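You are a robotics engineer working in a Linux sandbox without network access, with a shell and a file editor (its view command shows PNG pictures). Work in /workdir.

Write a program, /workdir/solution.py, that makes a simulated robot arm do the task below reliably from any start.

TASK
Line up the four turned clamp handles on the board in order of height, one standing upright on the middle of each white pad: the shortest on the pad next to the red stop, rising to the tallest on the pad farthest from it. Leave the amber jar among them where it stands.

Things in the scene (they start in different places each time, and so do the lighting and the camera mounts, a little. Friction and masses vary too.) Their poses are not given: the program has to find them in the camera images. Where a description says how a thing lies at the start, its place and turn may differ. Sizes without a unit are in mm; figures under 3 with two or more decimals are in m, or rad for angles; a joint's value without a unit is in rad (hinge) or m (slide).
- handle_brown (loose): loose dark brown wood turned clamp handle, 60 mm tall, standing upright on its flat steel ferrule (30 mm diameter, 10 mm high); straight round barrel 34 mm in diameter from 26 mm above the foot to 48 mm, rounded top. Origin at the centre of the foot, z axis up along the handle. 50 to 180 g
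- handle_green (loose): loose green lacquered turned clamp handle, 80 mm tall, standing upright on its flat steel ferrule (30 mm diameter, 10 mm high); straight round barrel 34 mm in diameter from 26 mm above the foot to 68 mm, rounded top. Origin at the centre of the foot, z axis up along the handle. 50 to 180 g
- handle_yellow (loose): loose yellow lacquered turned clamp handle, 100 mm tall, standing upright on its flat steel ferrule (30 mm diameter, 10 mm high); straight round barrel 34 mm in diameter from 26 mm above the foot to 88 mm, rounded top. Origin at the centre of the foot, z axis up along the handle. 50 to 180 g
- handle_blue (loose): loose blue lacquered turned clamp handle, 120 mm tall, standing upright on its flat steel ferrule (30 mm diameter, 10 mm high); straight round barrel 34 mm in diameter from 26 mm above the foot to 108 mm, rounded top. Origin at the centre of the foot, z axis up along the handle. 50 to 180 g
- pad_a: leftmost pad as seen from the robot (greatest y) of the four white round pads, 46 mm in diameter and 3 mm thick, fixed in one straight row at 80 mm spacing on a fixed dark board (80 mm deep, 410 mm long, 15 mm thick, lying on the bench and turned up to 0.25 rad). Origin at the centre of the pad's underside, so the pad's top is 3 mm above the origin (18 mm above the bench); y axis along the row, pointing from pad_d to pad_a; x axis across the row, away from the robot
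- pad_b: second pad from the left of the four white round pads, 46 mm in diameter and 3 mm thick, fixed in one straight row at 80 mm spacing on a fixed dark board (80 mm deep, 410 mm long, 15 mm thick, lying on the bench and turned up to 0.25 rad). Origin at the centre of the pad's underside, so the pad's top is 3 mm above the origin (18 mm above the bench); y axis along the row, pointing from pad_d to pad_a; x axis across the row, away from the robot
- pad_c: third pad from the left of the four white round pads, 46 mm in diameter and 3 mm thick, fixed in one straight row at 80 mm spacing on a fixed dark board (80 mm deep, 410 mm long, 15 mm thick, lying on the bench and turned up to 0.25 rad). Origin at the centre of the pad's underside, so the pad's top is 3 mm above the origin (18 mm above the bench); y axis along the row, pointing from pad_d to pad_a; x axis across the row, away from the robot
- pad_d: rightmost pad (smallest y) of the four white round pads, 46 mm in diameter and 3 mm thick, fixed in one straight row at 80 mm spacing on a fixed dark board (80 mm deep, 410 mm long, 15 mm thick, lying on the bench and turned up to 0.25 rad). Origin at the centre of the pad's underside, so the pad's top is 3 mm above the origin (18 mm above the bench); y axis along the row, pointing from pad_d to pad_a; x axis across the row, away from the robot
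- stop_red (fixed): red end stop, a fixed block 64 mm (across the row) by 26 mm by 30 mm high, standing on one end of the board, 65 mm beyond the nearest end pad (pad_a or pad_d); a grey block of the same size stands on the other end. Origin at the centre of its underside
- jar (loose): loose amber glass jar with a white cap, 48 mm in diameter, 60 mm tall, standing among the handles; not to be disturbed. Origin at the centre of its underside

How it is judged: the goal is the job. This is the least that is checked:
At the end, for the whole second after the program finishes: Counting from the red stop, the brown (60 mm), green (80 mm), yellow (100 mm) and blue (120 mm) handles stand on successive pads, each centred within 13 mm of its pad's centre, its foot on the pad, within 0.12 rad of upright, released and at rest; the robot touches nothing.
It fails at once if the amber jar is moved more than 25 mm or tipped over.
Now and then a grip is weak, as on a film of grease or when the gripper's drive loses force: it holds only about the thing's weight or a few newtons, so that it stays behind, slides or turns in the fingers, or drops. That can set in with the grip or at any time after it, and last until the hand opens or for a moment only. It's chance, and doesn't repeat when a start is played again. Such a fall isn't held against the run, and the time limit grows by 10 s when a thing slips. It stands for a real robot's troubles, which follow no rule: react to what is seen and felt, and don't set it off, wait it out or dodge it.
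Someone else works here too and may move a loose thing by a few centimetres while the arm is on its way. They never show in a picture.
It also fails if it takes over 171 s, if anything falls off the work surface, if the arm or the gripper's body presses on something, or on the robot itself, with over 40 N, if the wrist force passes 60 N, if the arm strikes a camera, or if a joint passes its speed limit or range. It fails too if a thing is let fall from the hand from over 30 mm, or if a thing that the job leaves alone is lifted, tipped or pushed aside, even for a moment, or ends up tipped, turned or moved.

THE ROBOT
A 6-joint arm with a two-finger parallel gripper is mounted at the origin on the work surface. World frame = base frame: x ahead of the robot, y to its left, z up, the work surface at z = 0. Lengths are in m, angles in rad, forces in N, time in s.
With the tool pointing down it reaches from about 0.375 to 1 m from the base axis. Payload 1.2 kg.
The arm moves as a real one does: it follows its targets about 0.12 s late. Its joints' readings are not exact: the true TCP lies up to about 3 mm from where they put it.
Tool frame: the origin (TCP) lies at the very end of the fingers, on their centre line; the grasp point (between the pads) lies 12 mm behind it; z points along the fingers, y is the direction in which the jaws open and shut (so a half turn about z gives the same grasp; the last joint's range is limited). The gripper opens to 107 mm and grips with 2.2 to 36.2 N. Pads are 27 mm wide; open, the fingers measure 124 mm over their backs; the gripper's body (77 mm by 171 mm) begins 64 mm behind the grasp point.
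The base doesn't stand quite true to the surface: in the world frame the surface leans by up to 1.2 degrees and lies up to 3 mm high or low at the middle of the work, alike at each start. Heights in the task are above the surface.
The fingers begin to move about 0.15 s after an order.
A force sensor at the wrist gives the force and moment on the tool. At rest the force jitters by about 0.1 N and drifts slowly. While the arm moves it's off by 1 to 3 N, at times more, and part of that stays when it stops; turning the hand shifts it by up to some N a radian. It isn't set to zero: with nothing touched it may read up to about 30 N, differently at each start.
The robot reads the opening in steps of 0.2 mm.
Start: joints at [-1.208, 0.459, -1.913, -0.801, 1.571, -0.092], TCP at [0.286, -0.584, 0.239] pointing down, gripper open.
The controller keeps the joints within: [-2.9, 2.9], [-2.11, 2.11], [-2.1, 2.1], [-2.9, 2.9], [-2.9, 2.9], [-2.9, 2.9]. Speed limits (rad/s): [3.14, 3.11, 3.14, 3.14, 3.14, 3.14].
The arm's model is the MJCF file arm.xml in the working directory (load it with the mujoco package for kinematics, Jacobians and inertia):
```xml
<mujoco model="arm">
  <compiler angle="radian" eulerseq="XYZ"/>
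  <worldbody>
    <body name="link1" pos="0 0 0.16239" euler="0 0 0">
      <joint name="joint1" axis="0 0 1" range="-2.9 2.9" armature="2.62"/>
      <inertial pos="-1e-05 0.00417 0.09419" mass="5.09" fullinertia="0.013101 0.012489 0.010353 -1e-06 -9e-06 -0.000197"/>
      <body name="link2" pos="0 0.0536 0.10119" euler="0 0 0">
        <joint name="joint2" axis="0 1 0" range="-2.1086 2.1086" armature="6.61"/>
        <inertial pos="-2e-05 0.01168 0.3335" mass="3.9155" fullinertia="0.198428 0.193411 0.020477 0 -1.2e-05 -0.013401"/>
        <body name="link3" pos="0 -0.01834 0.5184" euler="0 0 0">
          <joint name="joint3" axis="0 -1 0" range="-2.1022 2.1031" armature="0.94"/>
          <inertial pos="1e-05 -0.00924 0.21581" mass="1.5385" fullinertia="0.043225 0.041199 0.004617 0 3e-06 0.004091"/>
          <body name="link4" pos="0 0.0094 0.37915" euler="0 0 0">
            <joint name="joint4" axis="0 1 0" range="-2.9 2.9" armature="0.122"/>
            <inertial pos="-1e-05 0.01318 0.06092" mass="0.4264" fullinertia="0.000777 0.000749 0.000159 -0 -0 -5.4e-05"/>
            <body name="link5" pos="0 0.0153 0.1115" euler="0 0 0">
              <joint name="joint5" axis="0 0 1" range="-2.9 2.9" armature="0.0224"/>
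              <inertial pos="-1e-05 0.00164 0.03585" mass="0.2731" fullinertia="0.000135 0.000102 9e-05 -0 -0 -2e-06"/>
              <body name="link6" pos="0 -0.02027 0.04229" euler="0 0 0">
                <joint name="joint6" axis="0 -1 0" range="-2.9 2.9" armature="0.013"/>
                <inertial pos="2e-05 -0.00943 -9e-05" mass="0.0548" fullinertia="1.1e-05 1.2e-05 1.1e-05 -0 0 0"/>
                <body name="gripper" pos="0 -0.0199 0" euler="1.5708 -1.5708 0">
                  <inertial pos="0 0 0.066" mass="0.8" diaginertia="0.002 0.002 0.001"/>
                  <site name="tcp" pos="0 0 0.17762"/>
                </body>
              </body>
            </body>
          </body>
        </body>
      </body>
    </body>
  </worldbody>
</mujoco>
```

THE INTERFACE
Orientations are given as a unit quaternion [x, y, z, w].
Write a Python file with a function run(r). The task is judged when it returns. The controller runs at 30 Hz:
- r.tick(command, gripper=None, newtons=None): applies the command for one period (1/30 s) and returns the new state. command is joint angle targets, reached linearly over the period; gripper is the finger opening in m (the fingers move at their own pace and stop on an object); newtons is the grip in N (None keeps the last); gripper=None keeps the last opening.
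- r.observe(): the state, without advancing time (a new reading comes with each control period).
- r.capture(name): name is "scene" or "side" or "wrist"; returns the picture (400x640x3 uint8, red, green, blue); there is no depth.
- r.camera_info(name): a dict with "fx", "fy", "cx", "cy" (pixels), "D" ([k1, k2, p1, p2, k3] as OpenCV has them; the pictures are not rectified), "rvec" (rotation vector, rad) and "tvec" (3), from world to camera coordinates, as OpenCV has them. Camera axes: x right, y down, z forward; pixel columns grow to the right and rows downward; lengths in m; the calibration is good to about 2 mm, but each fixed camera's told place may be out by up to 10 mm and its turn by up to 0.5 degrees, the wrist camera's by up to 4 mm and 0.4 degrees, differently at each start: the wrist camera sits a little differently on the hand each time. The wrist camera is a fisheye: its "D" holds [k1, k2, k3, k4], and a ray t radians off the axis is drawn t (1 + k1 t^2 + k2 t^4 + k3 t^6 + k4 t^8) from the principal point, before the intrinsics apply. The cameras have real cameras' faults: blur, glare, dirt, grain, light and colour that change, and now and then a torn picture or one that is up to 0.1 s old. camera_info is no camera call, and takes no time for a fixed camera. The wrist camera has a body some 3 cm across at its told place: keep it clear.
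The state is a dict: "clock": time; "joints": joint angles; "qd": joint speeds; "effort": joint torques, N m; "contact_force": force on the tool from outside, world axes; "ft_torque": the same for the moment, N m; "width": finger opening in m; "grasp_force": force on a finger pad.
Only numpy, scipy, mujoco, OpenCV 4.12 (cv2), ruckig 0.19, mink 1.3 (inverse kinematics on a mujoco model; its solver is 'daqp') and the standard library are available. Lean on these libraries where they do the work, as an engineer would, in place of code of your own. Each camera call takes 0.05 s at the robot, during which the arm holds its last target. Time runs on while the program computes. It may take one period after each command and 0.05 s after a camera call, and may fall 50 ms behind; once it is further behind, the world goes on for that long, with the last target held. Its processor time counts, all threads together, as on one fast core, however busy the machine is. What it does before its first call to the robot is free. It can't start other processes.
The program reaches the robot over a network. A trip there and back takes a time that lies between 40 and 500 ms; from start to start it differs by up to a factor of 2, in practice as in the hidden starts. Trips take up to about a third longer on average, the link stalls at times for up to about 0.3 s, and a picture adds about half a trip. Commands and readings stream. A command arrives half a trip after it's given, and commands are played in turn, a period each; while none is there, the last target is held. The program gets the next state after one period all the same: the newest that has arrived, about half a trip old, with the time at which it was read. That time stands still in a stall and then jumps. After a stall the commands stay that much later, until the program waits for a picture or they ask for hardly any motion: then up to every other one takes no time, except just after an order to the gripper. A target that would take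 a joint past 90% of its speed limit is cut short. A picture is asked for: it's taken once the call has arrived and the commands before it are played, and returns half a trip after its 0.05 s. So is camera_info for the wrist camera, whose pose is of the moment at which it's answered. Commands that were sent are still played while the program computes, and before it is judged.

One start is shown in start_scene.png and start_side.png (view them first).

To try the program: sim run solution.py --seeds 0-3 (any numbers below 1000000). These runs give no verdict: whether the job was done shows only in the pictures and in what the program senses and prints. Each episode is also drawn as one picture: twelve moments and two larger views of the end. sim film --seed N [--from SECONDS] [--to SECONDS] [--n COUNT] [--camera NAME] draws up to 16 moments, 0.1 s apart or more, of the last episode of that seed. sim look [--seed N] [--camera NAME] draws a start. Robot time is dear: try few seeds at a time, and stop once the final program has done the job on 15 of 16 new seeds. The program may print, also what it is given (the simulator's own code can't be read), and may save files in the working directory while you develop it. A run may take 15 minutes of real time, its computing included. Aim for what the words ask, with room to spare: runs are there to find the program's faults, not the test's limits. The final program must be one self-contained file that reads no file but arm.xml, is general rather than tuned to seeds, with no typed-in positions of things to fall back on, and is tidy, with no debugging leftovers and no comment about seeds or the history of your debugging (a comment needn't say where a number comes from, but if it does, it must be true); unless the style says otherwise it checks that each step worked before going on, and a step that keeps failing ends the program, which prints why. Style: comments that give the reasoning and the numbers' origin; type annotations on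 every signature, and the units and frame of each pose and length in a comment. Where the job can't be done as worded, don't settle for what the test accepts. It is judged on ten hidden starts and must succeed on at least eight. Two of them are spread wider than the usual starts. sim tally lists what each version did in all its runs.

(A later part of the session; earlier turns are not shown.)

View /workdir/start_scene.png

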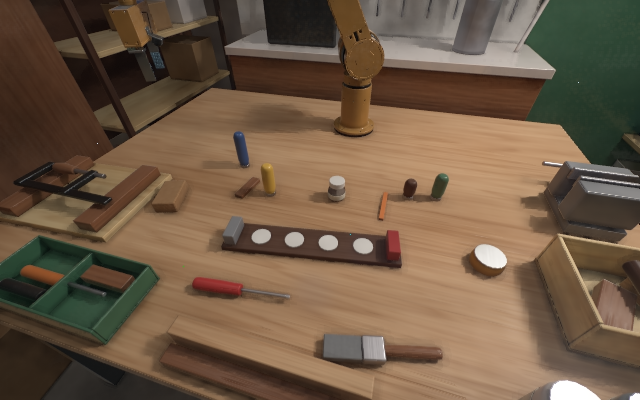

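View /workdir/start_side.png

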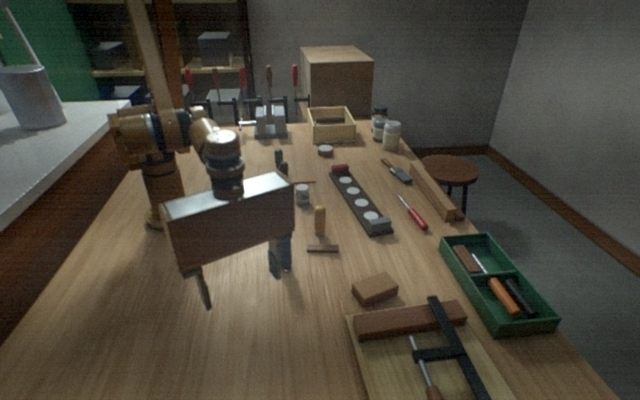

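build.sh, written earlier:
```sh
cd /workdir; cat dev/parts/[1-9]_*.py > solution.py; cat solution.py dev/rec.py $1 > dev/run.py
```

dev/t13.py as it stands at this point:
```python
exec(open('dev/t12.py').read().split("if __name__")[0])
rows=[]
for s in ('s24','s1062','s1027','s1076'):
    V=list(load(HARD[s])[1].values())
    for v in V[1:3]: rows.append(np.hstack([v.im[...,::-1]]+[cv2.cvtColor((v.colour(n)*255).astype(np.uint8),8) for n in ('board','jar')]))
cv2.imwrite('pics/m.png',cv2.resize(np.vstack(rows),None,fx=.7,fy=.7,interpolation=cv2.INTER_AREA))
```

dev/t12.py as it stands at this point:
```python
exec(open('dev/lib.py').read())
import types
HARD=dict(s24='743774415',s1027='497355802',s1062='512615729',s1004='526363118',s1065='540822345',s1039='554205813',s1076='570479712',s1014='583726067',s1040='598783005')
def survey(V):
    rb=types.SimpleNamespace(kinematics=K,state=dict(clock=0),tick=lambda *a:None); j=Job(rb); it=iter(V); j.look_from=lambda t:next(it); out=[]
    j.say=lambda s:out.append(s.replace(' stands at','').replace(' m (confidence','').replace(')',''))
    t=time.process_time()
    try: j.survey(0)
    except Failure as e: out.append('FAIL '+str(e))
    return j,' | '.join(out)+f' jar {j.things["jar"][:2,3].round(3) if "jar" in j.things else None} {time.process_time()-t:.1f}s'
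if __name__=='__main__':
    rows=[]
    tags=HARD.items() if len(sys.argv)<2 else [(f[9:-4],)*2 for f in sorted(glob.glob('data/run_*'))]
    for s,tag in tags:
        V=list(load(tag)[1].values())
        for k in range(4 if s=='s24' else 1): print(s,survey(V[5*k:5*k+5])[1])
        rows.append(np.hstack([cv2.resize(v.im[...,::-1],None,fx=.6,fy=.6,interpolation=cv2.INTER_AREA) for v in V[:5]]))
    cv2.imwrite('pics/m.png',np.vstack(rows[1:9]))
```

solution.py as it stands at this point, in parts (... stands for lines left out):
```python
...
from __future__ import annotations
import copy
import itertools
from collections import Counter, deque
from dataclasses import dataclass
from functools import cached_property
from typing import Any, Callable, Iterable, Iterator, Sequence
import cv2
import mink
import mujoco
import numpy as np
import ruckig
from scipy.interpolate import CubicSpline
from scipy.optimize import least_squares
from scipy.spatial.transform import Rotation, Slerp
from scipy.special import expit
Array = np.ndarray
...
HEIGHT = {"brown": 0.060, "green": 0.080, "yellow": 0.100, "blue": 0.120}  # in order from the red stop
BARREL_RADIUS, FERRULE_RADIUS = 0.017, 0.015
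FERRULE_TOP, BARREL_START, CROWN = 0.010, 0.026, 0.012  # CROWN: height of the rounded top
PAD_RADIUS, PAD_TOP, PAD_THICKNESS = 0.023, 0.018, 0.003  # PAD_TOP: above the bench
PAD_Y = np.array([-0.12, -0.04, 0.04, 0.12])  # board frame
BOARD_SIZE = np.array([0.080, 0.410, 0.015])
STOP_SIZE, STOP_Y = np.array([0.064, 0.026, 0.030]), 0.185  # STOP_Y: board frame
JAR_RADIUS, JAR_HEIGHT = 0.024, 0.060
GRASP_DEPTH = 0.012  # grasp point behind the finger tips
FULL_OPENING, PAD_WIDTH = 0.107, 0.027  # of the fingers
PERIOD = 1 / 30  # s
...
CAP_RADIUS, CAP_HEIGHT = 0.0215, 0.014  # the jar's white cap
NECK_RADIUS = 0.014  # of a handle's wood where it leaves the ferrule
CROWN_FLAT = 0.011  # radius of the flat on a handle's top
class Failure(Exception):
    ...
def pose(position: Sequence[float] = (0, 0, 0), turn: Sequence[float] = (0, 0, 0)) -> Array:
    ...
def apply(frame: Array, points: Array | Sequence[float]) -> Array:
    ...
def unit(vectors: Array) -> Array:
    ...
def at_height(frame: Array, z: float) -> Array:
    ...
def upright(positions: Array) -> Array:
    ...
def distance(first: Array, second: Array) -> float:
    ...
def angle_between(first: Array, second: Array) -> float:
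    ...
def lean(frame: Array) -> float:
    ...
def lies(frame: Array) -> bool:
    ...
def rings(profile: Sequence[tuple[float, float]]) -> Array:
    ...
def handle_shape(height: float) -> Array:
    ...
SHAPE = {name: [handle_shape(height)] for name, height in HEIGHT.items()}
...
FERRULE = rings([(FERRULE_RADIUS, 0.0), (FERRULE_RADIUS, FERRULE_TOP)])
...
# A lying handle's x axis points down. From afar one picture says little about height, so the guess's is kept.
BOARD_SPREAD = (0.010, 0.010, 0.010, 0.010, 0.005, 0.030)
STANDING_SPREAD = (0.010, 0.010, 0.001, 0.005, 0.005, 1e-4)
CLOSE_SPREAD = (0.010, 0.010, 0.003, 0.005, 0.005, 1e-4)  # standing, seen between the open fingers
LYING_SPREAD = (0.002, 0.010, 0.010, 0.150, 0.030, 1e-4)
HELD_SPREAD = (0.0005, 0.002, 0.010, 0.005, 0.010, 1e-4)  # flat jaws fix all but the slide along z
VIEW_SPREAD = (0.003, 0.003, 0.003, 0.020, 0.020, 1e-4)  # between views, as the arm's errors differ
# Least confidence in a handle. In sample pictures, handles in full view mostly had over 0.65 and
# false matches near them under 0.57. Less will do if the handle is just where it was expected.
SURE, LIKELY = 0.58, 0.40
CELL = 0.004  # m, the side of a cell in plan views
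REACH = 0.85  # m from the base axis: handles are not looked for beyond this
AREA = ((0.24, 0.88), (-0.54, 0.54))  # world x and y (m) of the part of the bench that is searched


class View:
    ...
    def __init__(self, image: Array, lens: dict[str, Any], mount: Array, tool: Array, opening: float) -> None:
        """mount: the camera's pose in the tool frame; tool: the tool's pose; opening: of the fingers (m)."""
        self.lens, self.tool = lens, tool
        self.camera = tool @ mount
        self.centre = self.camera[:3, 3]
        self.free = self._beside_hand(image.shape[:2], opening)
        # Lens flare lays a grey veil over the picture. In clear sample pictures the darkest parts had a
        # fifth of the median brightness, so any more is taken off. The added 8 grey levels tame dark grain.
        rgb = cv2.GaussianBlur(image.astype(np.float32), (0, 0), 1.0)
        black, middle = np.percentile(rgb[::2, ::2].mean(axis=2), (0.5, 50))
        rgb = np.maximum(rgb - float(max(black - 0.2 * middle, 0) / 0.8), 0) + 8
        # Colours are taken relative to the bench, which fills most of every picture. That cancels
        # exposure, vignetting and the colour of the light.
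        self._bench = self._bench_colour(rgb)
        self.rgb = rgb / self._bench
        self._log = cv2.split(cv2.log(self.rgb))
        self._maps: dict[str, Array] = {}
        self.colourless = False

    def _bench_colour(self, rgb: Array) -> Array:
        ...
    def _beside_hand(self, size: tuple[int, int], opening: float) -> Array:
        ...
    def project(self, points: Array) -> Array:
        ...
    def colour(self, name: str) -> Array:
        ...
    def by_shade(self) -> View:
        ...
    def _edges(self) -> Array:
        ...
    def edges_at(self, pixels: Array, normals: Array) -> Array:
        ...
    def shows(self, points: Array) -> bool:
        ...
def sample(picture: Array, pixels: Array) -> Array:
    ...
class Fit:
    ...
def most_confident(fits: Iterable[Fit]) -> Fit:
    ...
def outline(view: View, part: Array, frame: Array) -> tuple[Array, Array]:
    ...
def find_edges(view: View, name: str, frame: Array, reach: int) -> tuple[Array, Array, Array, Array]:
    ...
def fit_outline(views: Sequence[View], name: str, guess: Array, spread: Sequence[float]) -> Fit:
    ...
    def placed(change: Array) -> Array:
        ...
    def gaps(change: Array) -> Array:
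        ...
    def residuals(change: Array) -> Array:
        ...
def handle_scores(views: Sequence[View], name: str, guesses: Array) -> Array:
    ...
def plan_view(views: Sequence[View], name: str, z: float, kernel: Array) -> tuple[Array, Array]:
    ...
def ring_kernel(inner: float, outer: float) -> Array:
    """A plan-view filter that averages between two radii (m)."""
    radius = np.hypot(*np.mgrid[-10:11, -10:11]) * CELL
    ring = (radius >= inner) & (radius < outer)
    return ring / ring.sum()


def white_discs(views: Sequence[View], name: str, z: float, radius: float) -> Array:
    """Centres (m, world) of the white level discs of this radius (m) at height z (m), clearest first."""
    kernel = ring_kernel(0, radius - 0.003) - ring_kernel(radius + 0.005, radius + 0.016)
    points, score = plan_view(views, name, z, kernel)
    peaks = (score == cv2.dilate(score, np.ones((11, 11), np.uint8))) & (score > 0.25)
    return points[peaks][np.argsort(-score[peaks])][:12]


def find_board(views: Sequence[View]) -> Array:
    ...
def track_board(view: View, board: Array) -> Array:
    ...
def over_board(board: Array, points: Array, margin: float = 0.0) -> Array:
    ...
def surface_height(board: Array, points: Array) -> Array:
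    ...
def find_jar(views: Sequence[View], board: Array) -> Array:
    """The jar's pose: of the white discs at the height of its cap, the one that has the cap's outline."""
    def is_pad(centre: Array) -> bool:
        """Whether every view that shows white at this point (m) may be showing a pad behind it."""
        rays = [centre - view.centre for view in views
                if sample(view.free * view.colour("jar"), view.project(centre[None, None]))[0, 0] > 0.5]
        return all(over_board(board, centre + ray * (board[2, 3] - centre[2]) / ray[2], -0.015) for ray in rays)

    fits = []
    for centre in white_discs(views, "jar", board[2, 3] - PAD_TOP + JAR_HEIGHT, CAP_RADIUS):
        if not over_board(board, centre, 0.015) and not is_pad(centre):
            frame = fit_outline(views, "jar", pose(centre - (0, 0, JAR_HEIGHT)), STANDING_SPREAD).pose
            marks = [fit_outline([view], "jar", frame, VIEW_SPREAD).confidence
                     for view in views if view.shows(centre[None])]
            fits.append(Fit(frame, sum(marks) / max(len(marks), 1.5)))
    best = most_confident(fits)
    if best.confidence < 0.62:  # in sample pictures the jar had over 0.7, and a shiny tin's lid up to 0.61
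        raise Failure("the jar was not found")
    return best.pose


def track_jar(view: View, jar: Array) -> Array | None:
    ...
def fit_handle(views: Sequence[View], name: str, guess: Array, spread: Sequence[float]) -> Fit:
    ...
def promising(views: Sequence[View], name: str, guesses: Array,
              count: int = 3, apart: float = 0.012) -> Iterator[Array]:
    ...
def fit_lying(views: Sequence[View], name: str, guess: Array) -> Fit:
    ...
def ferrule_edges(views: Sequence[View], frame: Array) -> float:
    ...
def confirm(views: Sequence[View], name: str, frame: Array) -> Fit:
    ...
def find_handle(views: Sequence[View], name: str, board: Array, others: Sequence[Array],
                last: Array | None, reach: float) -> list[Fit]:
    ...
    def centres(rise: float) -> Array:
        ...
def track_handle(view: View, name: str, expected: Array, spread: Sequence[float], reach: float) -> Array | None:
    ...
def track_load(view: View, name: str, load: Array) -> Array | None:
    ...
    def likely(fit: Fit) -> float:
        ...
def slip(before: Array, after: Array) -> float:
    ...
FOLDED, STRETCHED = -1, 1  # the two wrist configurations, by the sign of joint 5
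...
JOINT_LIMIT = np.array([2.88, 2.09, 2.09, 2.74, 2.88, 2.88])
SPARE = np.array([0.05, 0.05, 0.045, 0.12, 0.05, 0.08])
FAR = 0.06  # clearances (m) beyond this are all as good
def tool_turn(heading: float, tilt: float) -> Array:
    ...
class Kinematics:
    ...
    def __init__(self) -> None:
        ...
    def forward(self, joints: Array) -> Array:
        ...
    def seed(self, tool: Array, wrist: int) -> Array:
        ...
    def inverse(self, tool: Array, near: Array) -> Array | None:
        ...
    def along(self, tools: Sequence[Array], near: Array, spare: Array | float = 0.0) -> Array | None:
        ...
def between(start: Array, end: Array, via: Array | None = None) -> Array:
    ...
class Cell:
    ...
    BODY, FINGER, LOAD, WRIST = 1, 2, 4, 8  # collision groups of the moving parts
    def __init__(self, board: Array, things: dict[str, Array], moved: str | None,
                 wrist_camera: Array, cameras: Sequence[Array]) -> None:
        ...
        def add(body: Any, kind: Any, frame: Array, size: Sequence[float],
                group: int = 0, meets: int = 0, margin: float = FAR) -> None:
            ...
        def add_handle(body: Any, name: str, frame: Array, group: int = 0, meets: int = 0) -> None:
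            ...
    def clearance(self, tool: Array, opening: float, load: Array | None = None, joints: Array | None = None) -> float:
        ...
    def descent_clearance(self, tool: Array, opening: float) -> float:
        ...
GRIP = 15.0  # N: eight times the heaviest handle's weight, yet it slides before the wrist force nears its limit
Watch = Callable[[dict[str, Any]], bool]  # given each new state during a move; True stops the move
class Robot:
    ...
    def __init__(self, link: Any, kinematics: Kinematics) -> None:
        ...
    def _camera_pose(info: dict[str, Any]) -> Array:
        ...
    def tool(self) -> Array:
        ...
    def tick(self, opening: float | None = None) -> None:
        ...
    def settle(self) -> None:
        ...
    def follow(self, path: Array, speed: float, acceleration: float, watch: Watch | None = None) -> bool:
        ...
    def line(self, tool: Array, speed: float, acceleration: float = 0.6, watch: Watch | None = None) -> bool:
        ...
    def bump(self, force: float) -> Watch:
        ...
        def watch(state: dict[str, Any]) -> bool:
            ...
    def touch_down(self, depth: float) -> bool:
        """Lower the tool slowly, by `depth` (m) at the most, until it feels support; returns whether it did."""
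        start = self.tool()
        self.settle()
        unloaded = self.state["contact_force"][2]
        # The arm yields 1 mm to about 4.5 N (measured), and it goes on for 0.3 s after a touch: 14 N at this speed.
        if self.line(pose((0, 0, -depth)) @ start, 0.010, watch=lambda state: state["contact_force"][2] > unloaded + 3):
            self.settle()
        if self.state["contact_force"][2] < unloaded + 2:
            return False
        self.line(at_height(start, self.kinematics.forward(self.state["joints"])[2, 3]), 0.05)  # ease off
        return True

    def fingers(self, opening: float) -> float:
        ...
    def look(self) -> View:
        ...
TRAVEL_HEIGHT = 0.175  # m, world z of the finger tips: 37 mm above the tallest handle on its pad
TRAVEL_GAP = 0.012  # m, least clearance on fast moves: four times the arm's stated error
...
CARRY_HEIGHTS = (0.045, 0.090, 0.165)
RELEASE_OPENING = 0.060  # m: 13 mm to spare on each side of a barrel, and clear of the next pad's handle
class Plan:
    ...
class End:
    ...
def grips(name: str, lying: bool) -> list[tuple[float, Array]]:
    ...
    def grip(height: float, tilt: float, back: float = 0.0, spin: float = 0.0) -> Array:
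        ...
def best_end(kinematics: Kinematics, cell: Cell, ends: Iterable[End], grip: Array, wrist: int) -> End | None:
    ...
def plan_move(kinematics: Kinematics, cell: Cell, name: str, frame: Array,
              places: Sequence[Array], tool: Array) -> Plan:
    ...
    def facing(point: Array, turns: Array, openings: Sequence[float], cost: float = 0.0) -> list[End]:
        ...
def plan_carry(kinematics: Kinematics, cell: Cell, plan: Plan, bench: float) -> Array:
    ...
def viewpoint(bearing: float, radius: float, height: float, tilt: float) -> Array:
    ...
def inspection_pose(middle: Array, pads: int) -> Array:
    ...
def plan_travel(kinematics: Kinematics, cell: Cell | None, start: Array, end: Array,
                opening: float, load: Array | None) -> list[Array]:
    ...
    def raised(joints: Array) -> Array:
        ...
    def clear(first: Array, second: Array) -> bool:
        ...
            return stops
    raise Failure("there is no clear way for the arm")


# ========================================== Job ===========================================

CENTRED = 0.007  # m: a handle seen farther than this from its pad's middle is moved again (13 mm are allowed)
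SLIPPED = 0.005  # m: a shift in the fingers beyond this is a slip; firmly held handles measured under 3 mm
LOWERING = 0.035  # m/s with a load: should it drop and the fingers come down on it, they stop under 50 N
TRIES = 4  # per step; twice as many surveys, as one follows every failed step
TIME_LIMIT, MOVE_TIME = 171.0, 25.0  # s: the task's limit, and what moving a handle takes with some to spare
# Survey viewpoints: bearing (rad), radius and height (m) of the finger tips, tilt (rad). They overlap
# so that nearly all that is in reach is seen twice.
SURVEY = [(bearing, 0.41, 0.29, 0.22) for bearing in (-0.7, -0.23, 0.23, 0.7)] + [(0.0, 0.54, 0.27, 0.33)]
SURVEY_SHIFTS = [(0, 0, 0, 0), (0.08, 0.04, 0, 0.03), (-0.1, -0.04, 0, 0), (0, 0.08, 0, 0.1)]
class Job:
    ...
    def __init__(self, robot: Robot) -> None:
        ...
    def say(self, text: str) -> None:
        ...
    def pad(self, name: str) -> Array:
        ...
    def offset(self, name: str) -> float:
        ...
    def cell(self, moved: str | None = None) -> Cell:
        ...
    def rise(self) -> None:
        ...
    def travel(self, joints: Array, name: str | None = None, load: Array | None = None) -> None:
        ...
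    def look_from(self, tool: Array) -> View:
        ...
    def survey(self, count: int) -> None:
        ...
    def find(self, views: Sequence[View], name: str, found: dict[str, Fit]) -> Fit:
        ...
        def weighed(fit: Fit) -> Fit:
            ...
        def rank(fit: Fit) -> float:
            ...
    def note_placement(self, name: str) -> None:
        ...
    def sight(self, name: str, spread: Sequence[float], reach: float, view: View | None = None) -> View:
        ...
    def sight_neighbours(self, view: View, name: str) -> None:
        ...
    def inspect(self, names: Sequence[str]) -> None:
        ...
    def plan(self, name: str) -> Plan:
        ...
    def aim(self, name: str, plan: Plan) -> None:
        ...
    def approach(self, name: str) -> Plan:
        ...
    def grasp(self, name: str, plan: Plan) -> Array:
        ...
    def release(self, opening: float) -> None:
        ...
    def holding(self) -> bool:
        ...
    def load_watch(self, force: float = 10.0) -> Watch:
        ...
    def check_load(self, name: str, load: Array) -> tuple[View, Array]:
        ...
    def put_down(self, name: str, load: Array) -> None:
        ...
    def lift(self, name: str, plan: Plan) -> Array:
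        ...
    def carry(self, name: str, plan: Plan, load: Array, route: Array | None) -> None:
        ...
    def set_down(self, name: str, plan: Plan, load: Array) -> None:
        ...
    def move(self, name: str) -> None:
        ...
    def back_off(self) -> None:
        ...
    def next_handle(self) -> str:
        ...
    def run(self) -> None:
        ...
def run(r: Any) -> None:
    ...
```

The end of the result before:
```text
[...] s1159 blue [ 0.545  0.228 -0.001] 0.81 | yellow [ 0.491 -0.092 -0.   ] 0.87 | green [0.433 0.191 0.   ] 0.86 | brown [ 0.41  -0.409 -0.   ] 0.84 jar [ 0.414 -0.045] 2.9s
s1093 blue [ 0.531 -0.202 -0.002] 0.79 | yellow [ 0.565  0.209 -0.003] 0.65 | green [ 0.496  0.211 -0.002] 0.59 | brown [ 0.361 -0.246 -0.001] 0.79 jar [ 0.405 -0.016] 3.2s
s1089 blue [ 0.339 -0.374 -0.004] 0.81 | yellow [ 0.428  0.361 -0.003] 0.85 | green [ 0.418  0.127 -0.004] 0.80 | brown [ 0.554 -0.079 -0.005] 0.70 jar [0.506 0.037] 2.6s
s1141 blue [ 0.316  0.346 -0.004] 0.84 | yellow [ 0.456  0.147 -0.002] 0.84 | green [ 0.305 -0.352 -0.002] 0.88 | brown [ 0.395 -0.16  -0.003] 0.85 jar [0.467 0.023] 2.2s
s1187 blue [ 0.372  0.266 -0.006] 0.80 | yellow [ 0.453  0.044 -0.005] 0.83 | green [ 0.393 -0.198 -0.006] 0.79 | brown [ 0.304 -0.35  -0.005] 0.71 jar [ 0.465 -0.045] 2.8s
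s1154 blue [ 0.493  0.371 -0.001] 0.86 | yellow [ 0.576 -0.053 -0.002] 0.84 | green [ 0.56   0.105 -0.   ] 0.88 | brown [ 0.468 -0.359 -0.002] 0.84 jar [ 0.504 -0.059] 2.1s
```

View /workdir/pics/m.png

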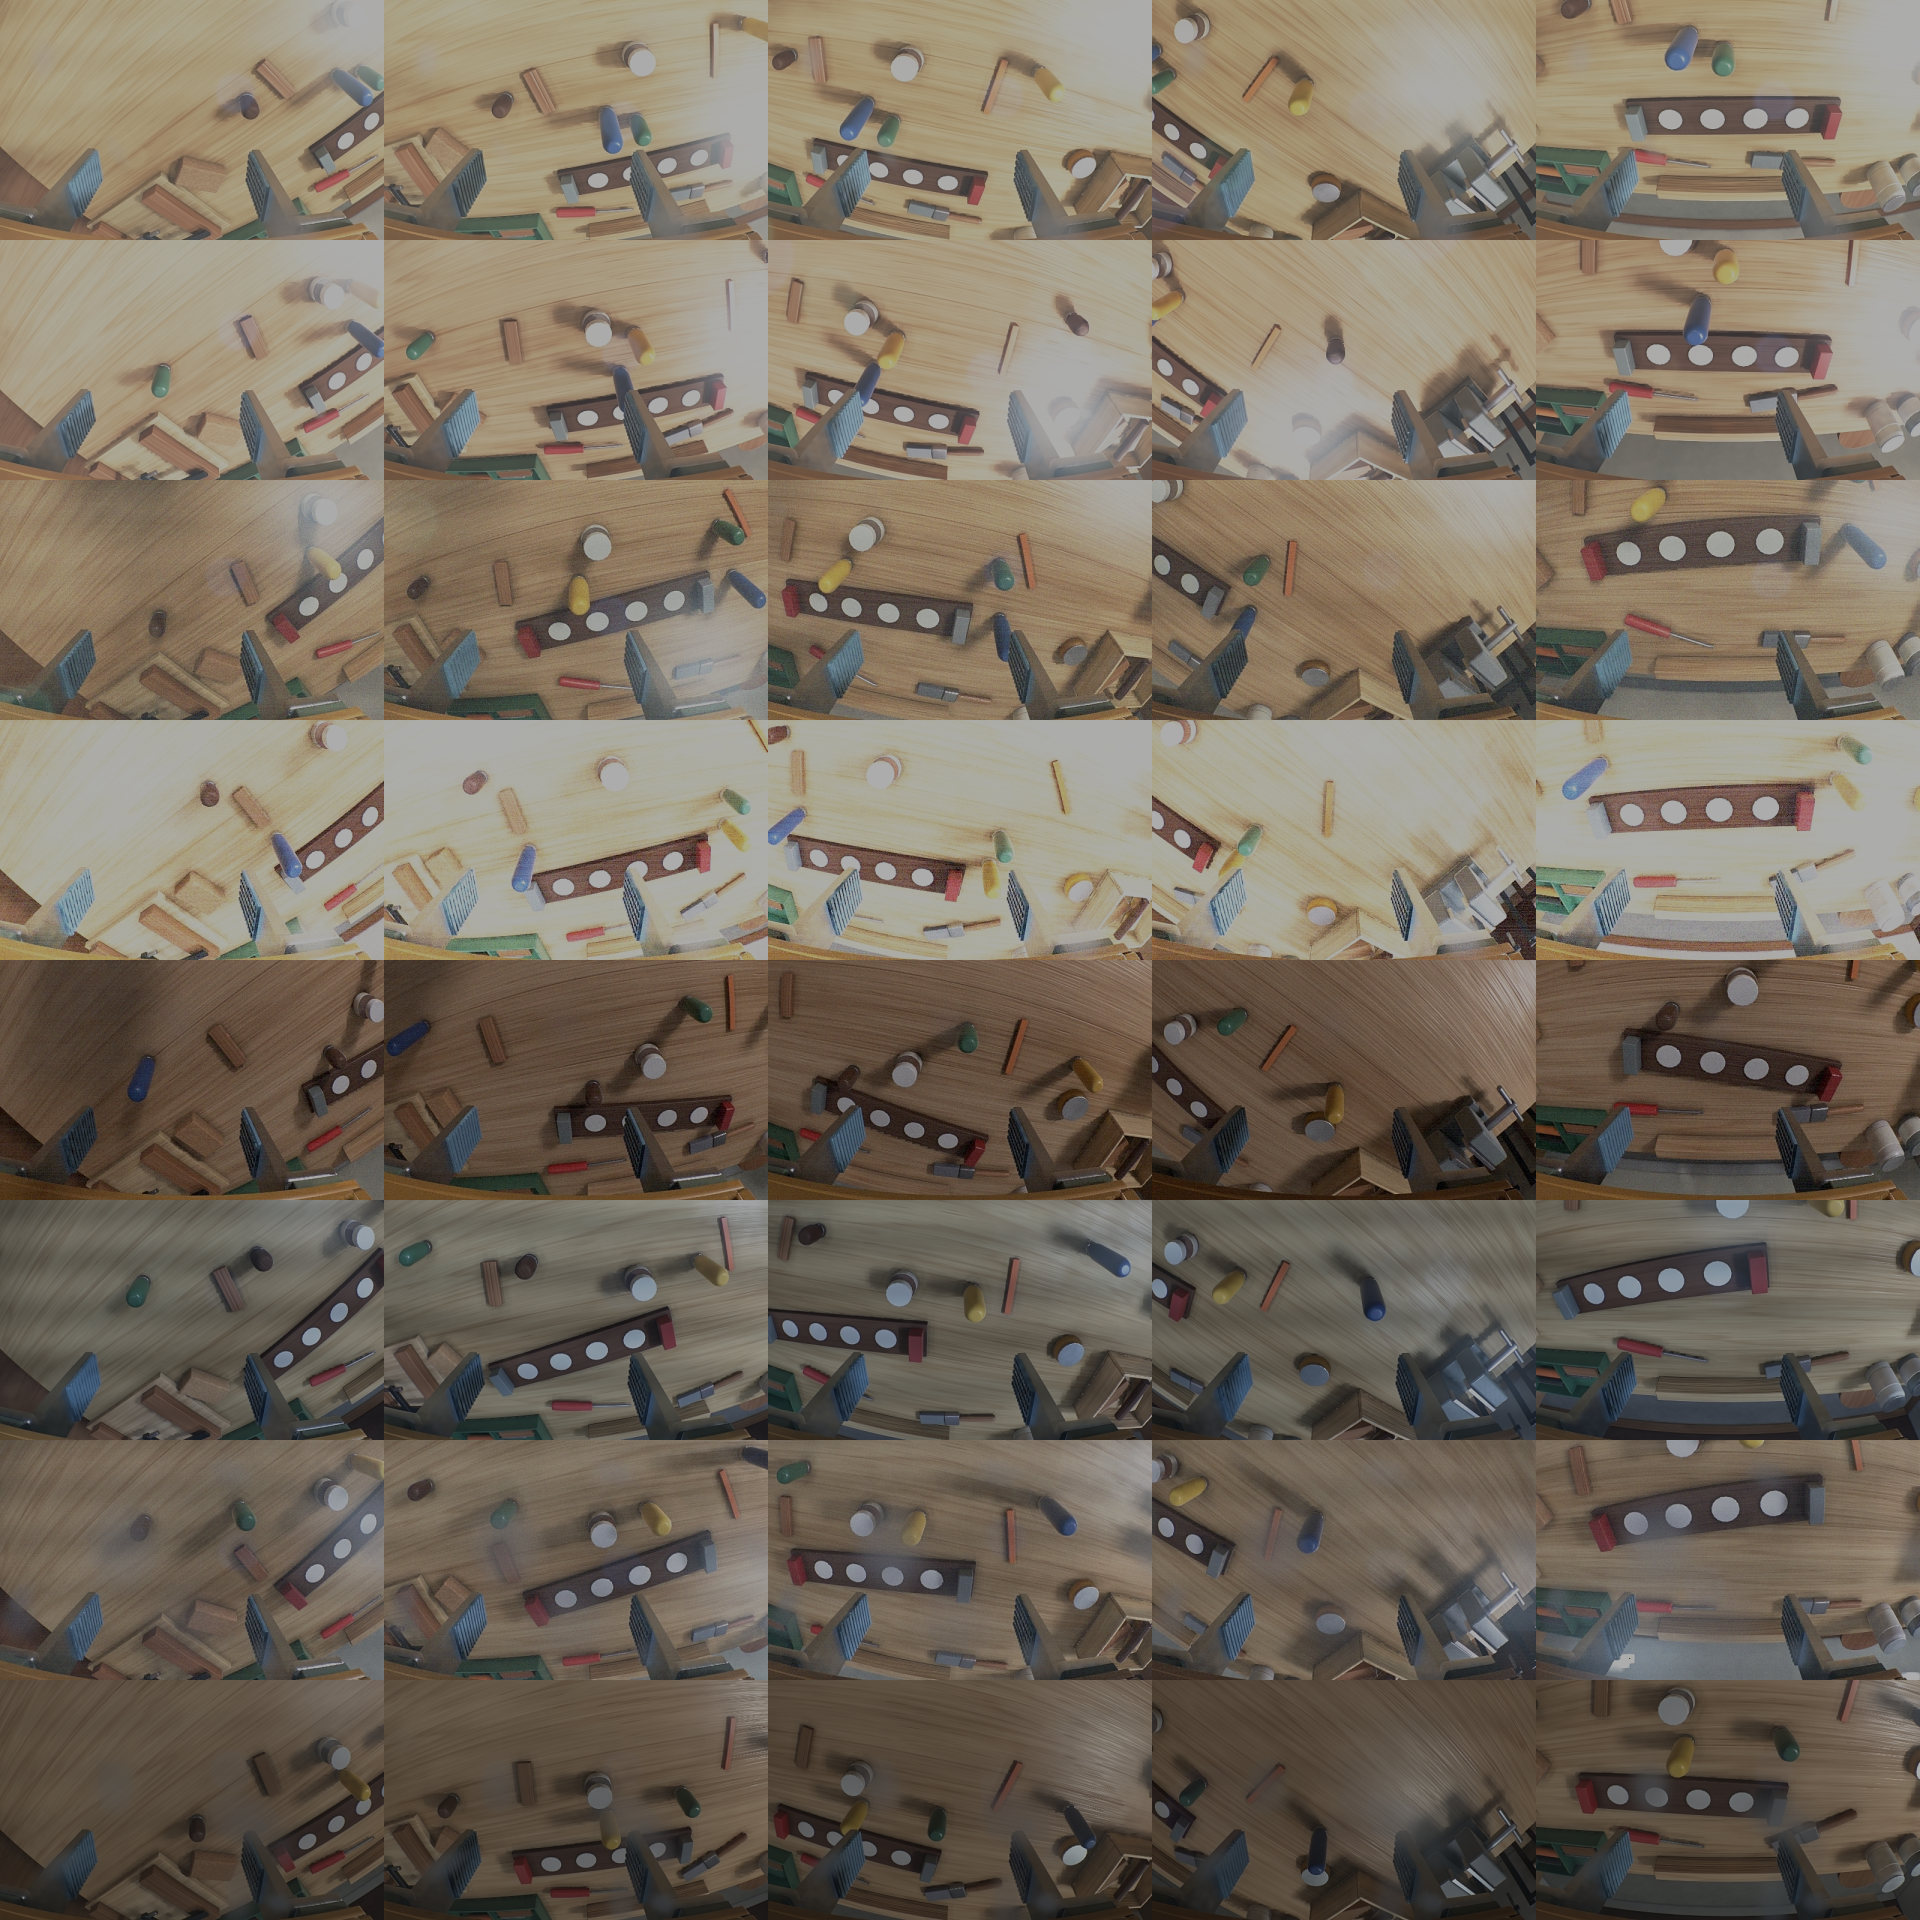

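```bash
cd /workdir && export OMP_NUM_THREADS=1; cat > dev/t20.py <<'E'
exec(open('dev/t12.py').read().split("if __name__")[0])
import solution
from multiprocessing import Pool
def one(tag):
    o,vs=load(tag); V=list(vs.values())[:5]; B=find_board(V); got=[]; mc=solution.most_confident
    def spy(f): f=list(f); got.append(f); return mc(f)
    solution.most_confident=spy; J=find_jar(V,B); solution.most_confident=mc
    F=got[-1]; a=mc(F).confidence; b=mc(f for f in F if distance(f.pose,J)>.01).confidence
    j,txt=survey(V); bad=[]
    for n in HEIGHT:
        F=find_handle(V,n,B,[f for k,f in j.things.items() if k!=n],j.things[n],9)
        bad.append(mc(f for f in F if distance(f.pose,j.things[n])>.008 or lies(f.pose)).confidence-mc(f for f in F if distance(f.pose,j.things[n])<=.008 and not lies(f.pose)).confidence)
    return a,b,fit_outline(V,'board',B,BOARD_SPREAD).confidence,*bad
A=np.array(Pool(4).map(one,[f[9:-4] for f in sorted(glob.glob('data/run_*'))],1))
print('jar true',np.sort(A[:,0])[:5],'false',np.sort(A[:,1])[-5:],'margin',np.sort(A[:,0]-A[:,1])[:4]); print('board',np.sort(A[:,2])[:4]); print('false minus true',A[:,3:].max(0))
E
python dev/t20.py; cat dev/t6.py
```

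```text
jar true [0.6667 0.7266 0.7656 0.7771 0.7773] false [0.5938 0.6033 0.6094 0.6406 0.6594] margin [0.1042 0.1365 0.1719 0.2257]
board [0.6351 0.698  0.7662 0.785 ]
false minus true [-0.0326  0.5493 -0.0292 -0.0566]
exec(open('dev/lib.py').read())
ims=[]
for tag,o,vs,B,G in episodes():
    for name,t0,t1,T,end in G:
        gp=apply(T,(0,0,-.012)); z=T[:3,2]; yaw=np.arctan2(-T[0,1],T[1,1])
        before=[v for t,v in vs.items() if t<t0+.05][-1]
        f=fit_handle([before],name,pose(gp-(0,0,grips(name,False)[0][1][2,3]+.011),(0,0,yaw)),CLOSE_SPREAD)
        L=np.linalg.inv(T)@f.pose; s=''
        for t,v in vs.items():
            if t0+.3<t<t1:
                same=fit_handle([v],name,v.tool@L,HELD_SPREAD); seen=track_load(v,name,L)
                d=(np.linalg.inv(v.tool@L)@same.pose)[:3,3]*1e3
                e=-1 if seen is None else slip(L,seen)*1e3
                sim=[track_load(v,name,L@pose((0,0,dz))) for dz in (.006,.010,.02)]; sim=['--' if x is None else round(slip(L,x)*1e3) for x in sim]
                s+=f' | {d[2]:4.1f} {same.confidence:.2f} -> {e:.1f} {sim}'
                if e>3.5 or e<0: ims.append(np.hstack([crop(v,name,same.pose,2,120,230),crop(v,name,v.tool@(L if seen is None else seen),2,120,230)]))
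        print(tag,name,f'{f.confidence:.2f}',s)
ims=ims[:12]
while len(ims)%4: ims.append(ims[0]*0)
cv2.imwrite('pics/m.png',np.vstack([np.hstack(ims[i:i+4]) for i in range(0,len(ims),4)]))
```

```bash
cd /workdir && export OMP_NUM_THREADS=1; sed '1a SKIP={f[9:-4] for f in glob.glob("data/run_*")}-{"743775720","945643722","945635068","071211759","071211092","248421738","248422791"}' dev/t6.py | head -n -3 > /tmp/t6.py; python /tmp/t6.py
```

```text
071211092 blue 0.70  | -0.6 0.71 -> 0.6 [0, 0, 0] | -0.6 0.66 -> 0.6 [1, 1, 1]
071211759 blue 0.82  | -0.3 0.78 -> 0.3 [0, 0, 7] | -0.3 0.80 -> 0.3 [0, 0, 1]
071211759 yellow 0.85  | -0.0 0.83 -> 0.1 [0, 0, 0] |  0.2 0.77 -> 0.3 [0, 0, 0]
071211759 brown 0.00  | -0.9 0.00 -> -1.0 ['--', '--', '--'] | -0.9 0.00 -> -1.0 ['--', '--', '--']
071211759 brown 0.86  | -4.0 0.79 -> 4.0 [4, 4, 4] | -4.0 0.73 -> 4.0 [4, 4, 4]
248421738 blue 0.89  | -0.2 0.85 -> 0.2 [0, 0, 6] | -0.2 0.84 -> 0.3 [0, 0, 3]
248421738 yellow 0.87  | -0.6 0.75 -> 0.6 [1, 1, 1] | -0.6 0.79 -> 0.6 [1, 1, 1]
248421738 green 0.84  | -0.4 0.76 -> 0.4 [0, 0, 0] | -0.5 0.79 -> 0.6 [1, 1, 1]
248421738 brown 0.81  | -1.1 0.71 -> 1.2 [1, 1, 1] | -0.5 0.68 -> 0.7 [1, 0, 1]
248422791 blue 0.88  | -0.4 0.84 -> 0.4 [0, 0, 6] | -0.5 0.86 -> 0.5 [1, 0, 0]
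248422791 yellow 0.88  | -0.4 0.81 -> 0.5 [0, 0, 0] | -1.0 0.83 -> 1.0 [1, 1, 1]
248422791 green 0.86  | -0.7 0.69 -> 0.7 [1, 1, 1] | -6.6 0.80 -> 6.6 [7, 7, 7]
248422791 brown 0.82  |  0.0 0.75 -> 0.0 [0, 0, 0] |  0.1 0.79 -> 0.2 [0, 0, 0]
743775720 blue 0.83  | -0.5 0.82 -> 0.5 [6, 6, 7] | -0.3 0.85 -> 0.3 [0, 0, 1]
743775720 yellow 0.86  |  0.2 0.81 -> 0.2 [0, 0, 1] |  0.2 0.81 -> 0.3 [0, 0, 1]
743775720 brown 0.00  | -5.6 0.00 -> -1.0 ['--', '--', '--'] | -3.6 0.00 -> -1.0 ['--', '--', '--']
743775720 brown 0.79  |  0.3 0.73 -> 0.3 [0, 0, 0] |  0.4 0.61 -> 0.4 [2, 1, 0]
945635068 blue 0.83  | -0.9 0.76 -> 0.9 [3, 4, 1] | -1.7 0.77 -> 1.7 [2, 2, 1]
945635068 yellow 0.85  | -0.2 0.73 -> 0.3 [0, 0, 0] | -0.3 0.79 -> 0.3 [0, 0, 0]
945635068 green 0.84  | -0.5 0.63 -> 0.5 [0, 1, 1] | -0.6 0.58 -> 0.6 [0, 0, 1]
945635068 brown 0.88  | -0.0 0.82 -> 0.1 [0, 0, 0] |  0.3 0.70 -> 0.4 [1, 1, 0]
945643722 blue 0.75  | -2.9 0.65 -> 2.9 [6, 6, 7] | -0.9 0.67 -> 0.9 [1, 7, '--']
945643722 yellow 0.86  | -2.1 0.78 -> 2.1 [2, 2, 2] | -1.5 0.80 -> 1.6 [2, 2, 2]
945643722 brown 0.65  | -0.8 0.38 -> -1.0 ['--', 8, 8] | -0.1 0.25 -> -1.0 ['--', '--', '--']
945643722 brown 0.84  |  0.1 0.80 -> 0.5 [1, 0, 0] |  0.2 0.86 -> 0.3 [0, 0, 0]
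```

```bash
cd /workdir && python - <<'E'
def rep(a,b):
    global s
    assert s.count(a)==1,a; s=s.replace(a,b)
p='dev/parts/2_vision.py'; s=open(p).read()
rep("""# Least confidence in a handle. In sample pictures, handles in full view mostly had over 0.65 and
# false matches near them under 0.57. Less will do if the handle is just where it was expected.""",
"""# Least confidence in a handle. In sample pictures, handles in full view mostly had over 0.65, and false
# matches seldom over 0.57. Less will do if the handle is just where it was expected, or a closer look follows.""")
rep("# in sample pictures the jar had over 0.7, and a shiny tin's lid up to 0.61","# in sample pictures the jar had over 0.66, and 0.1 more than any other disc")
rep("        self.colourless = False\n","        self.colourless = False  # True for the copy made by `by_shade`\n")
rep('''def white_discs(views: Sequence[View], name: str, z: float, radius: float) -> Array:
    """Centres (m, world) of the white level discs of this radius (m) at height z (m), clearest first."""''',
'''def white_discs(views: Sequence[View], name: str, z: float, radius: float) -> Array:
    """Centres (m, world) of level discs of the named thing's white, radius (m) and height z (m), clearest first."""''')
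open(p,'w').write(s)
p='dev/parts/4_job.py'; s=open(p).read()
rep("firmly held handles measured under 3 mm","firmly held handles mostly measured under 3 mm")
rep("# m/s with a load: should it drop and the fingers come down on it, they stop under 50 N","# m/s with a load: should it meet something, the arm stops at an estimated 50 N at worst")
open(p,'w').write(s)
p='dev/parts/3_arm.py'; s=open(p).read()
rep("# The arm yields 1 mm to about 4.5 N (measured), and it goes on for 0.3 s after a touch: 14 N at this speed.",
    "# The arm yields 1 mm to about 4.5 N (measured) and goes on for some 0.3 s after a touch: about 14 N here.")
open(p,'w').write(s)
E
sh dev/build.sh; awk 'length>120' solution.py; grep -nE "DBG|seed [0-9]|TODO|print\(" solution.py; wc -l solution.py; python - <<'E'
import ast,re
src=open('/workdir/solution.py').read(); t=ast.parse(src)
names=set()
for n in ast.walk(t):
    if isinstance(n,ast.FunctionDef):
        names.add(n.name)
        if n.returns is None or any(a.annotation is None for a in n.args.args if a.arg!='self'): print('unannotated',n.name)
    elif isinstance(n,ast.ClassDef): names.add(n.name)
    elif isinstance(n,ast.Name) and isinstance(n.ctx,ast.Store): names.add(n.id)
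    elif isinstance(n,(ast.Import,ast.ImportFrom)): names|={a.asname or a.name for a in n.names}
print('used once:',[n for n in names if len(re.findall(r'\b'+n+r'\b',src))<2])
E
sed -n 125,235p solution.py
```

```text
1085:        print(f"{self.robot.state['clock']:6.1f} s  {text}")
1463 solution.py
used once: ['annotations']
                  (CROWN_FLAT + 0.0026, height - 0.0035), (CROWN_FLAT, height)])


# Each shape is a list of convex parts, as surface points (m) in the thing's own frame.
SHAPE = {name: [handle_shape(height)] for name, height in HEIGHT.items()}
SHAPE["jar"] = [rings([(CAP_RADIUS, JAR_HEIGHT), (CAP_RADIUS, JAR_HEIGHT - CAP_HEIGHT)])]
FERRULE = rings([(FERRULE_RADIUS, 0.0), (FERRULE_RADIUS, FERRULE_TOP)])
SHAPE["board"] = [rings([(PAD_RADIUS, 0.0)]) + (0, y, 0) for y in PAD_Y]


# ========================================= Vision =========================================

# How far a guessed pose may be out, along (m) and about (rad) the thing's own x, y and z axes.
# A lying handle's x axis points down. From afar one picture says little about height, so the guess's is kept.
BOARD_SPREAD = (0.010, 0.010, 0.010, 0.010, 0.005, 0.030)
STANDING_SPREAD = (0.010, 0.010, 0.001, 0.005, 0.005, 1e-4)
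CLOSE_SPREAD = (0.010, 0.010, 0.003, 0.005, 0.005, 1e-4)  # standing, seen between the open fingers
LYING_SPREAD = (0.002, 0.010, 0.010, 0.150, 0.030, 1e-4)
HELD_SPREAD = (0.0005, 0.002, 0.010, 0.005, 0.010, 1e-4)  # flat jaws fix all but the slide along z
VIEW_SPREAD = (0.003, 0.003, 0.003, 0.020, 0.020, 1e-4)  # between views, as the arm's errors differ
# Least confidence in a handle. In sample pictures, handles in full view mostly had over 0.65, and false
# matches seldom over 0.57. Less will do if the handle is just where it was expected, or a closer look follows.
SURE, LIKELY = 0.58, 0.40
CELL = 0.004  # m, the side of a cell in plan views
REACH = 0.85  # m from the base axis: handles are not looked for beyond this
AREA = ((0.24, 0.88), (-0.54, 0.54))  # world x and y (m) of the part of the bench that is searched


class View:
    """A wrist-camera picture, the pose it was taken from, and its colour maps."""

    def __init__(self, image: Array, lens: dict[str, Any], mount: Array, tool: Array, opening: float) -> None:
        """mount: the camera's pose in the tool frame; tool: the tool's pose; opening: of the fingers (m)."""
        self.lens, self.tool = lens, tool
        self.camera = tool @ mount
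        self.centre = self.camera[:3, 3]
        self.free = self._beside_hand(image.shape[:2], opening)
        # Lens flare lays a grey veil over the picture. In clear sample pictures the darkest parts had a
        # fifth of the median brightness, so any more is taken off. The added 8 grey levels tame dark grain.
        rgb = cv2.GaussianBlur(image.astype(np.float32), (0, 0), 1.0)
        black, middle = np.percentile(rgb[::2, ::2].mean(axis=2), (0.5, 50))
        rgb = np.maximum(rgb - float(max(black - 0.2 * middle, 0) / 0.8), 0) + 8
        # Colours are taken relative to the bench, which fills most of every picture. That cancels
        # exposure, vignetting and the colour of the light.
        self._bench = self._bench_colour(rgb)
        self.rgb = rgb / self._bench
        self._log = cv2.split(cv2.log(self.rgb))
        self._maps: dict[str, Array] = {}
        self.colourless = False  # True for the copy made by `by_shade`

    def _bench_colour(self, rgb: Array) -> Array:
        """The bare bench's colour at every pixel: a smooth surface fitted to the pixels that agree with it."""
        small = np.log(rgb[4::8, 4::8])
        free = self.free[4::8, 4::8].ravel() > 0
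        v, u = (axis.ravel() for axis in np.mgrid[-1:1:small.shape[0] * 1j, -1:1:small.shape[1] * 1j])
        terms = np.column_stack([np.ones_like(u), u, v, u * u, u * v, v * v])
        colours = small.reshape(-1, 3)
        surface = np.median(colours[free], axis=0)
        for tolerance in (0.30, 0.20, 0.15, 0.12):
            error = colours - surface
            error += 2 * (error - error.mean(axis=1, keepdims=True))  # a change of hue counts threefold
            weighted = terms.T * (free / (1 + np.mean(error ** 2, axis=1) / tolerance ** 2) ** 2)
            surface = terms @ np.linalg.solve(weighted @ terms + np.diag([1e-6, 5, 5, 5, 5, 5]), weighted @ colours)
        return cv2.resize(np.exp(surface).reshape(small.shape).astype(np.float32), rgb.shape[1::-1])

    def _beside_hand(self, size: tuple[int, int], opening: float) -> Array:
        """Mask that is 1 where the picture shows the scene and 0 where it shows the hand."""
        mask = np.ones(size, np.float32)
        mask[[0, -1]] = mask[:, [0, -1]] = 0
        inner = opening / 2
        for side in (-1, 1):  # finger and its carriage; extents in the tool frame (m)
            for extent in ([(-0.014, 0.014), (inner - 0.001, inner + 0.011), (-0.076, 0.0)],
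                           [(-0.015, 0.015), (inner, inner + 0.036), (-0.076, -0.066)]):
                corners = np.array(list(itertools.product(*extent))) * (1, side, 1)
                hull = cv2.convexHull(self.project(apply(self.tool, corners)).astype(np.int32))
                cv2.fillConvexPoly(mask, hull, 0)
        edge = self.project(apply(self.tool, [(0.010, y, -0.076) for y in np.linspace(-0.12, 0.12, 13)]))
        body = np.vstack([edge, edge[::-1] + (0, size[0])])  # the body hides all below its front edge
        cv2.fillPoly(mask, [body.astype(np.int32)], 0)
        return cv2.erode(mask, np.ones((5, 5), np.uint8))

    def project(self, points: Array) -> Array:
        """Pixels of world points (m), by the fisheye model."""
        local = (points - self.centre) @ self.camera[:3, :3]
        across = np.hypot(local[..., 0], local[..., 1]) + 1e-12
        angle = np.arctan2(across, local[..., 2])
        scale = angle * np.polyval([*self.lens["D"][::-1], 1.0], angle ** 2) / across
        return local[..., :2] * scale[..., None] * (self.lens["fx"], self.lens["fy"]) \
            + (self.lens["cx"], self.lens["cy"])

    def colour(self, name: str) -> Array:
        """How well each pixel matches the named thing's colour, 0 to 1."""
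        if name not in self._maps:
            red, green, blue = self._log
            light, greener, bluer = (red + green + blue) / 3, green - red, blue - green
            # Each test is a margin in log ratios to the bench, set between the values measured on
            # the thing and on its surroundings in pictures under many lights; all must be positive.
            if name == "blue":
                tests = [bluer - 0.20, blue - red - 0.28, (0.1 - light) / 2]
            elif name == "green":
                tests = [greener - 0.15 * light - 0.16, greener - bluer + 0.10, (0.1 - light) / 2]
            elif name == "yellow":  # less blue than the bench, but not orange as are offcuts and warm shadows
                tests = [0.8 * greener - bluer - 0.10, -bluer - 0.07]
            elif name == "brown":  # only a little darker and redder than shadows, so this test is a gentle slope
                tests = [(-light - 1.5 * greener - 0.70) / 5, 0.10 - greener, 0.45 - bluer, greener + 0.65]
            else:  # White is bluer than the bench, but hardly so where overexposure bleaches both.
                tint = np.clip(0.6 * np.log(self._bench[..., 0] / self._bench[..., 2]), 0.04, 0.22)
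                ease = 0.06 * (name == "board")  # unlike the jar's cap, the pads need only be told from the board
                tests = [0.22 * ((blue - red + ease) / tint - 1), light + 0.05]
            self._maps[name] = expit(np.minimum.reduce(tests) / 0.05)
        return self._maps[name]
```

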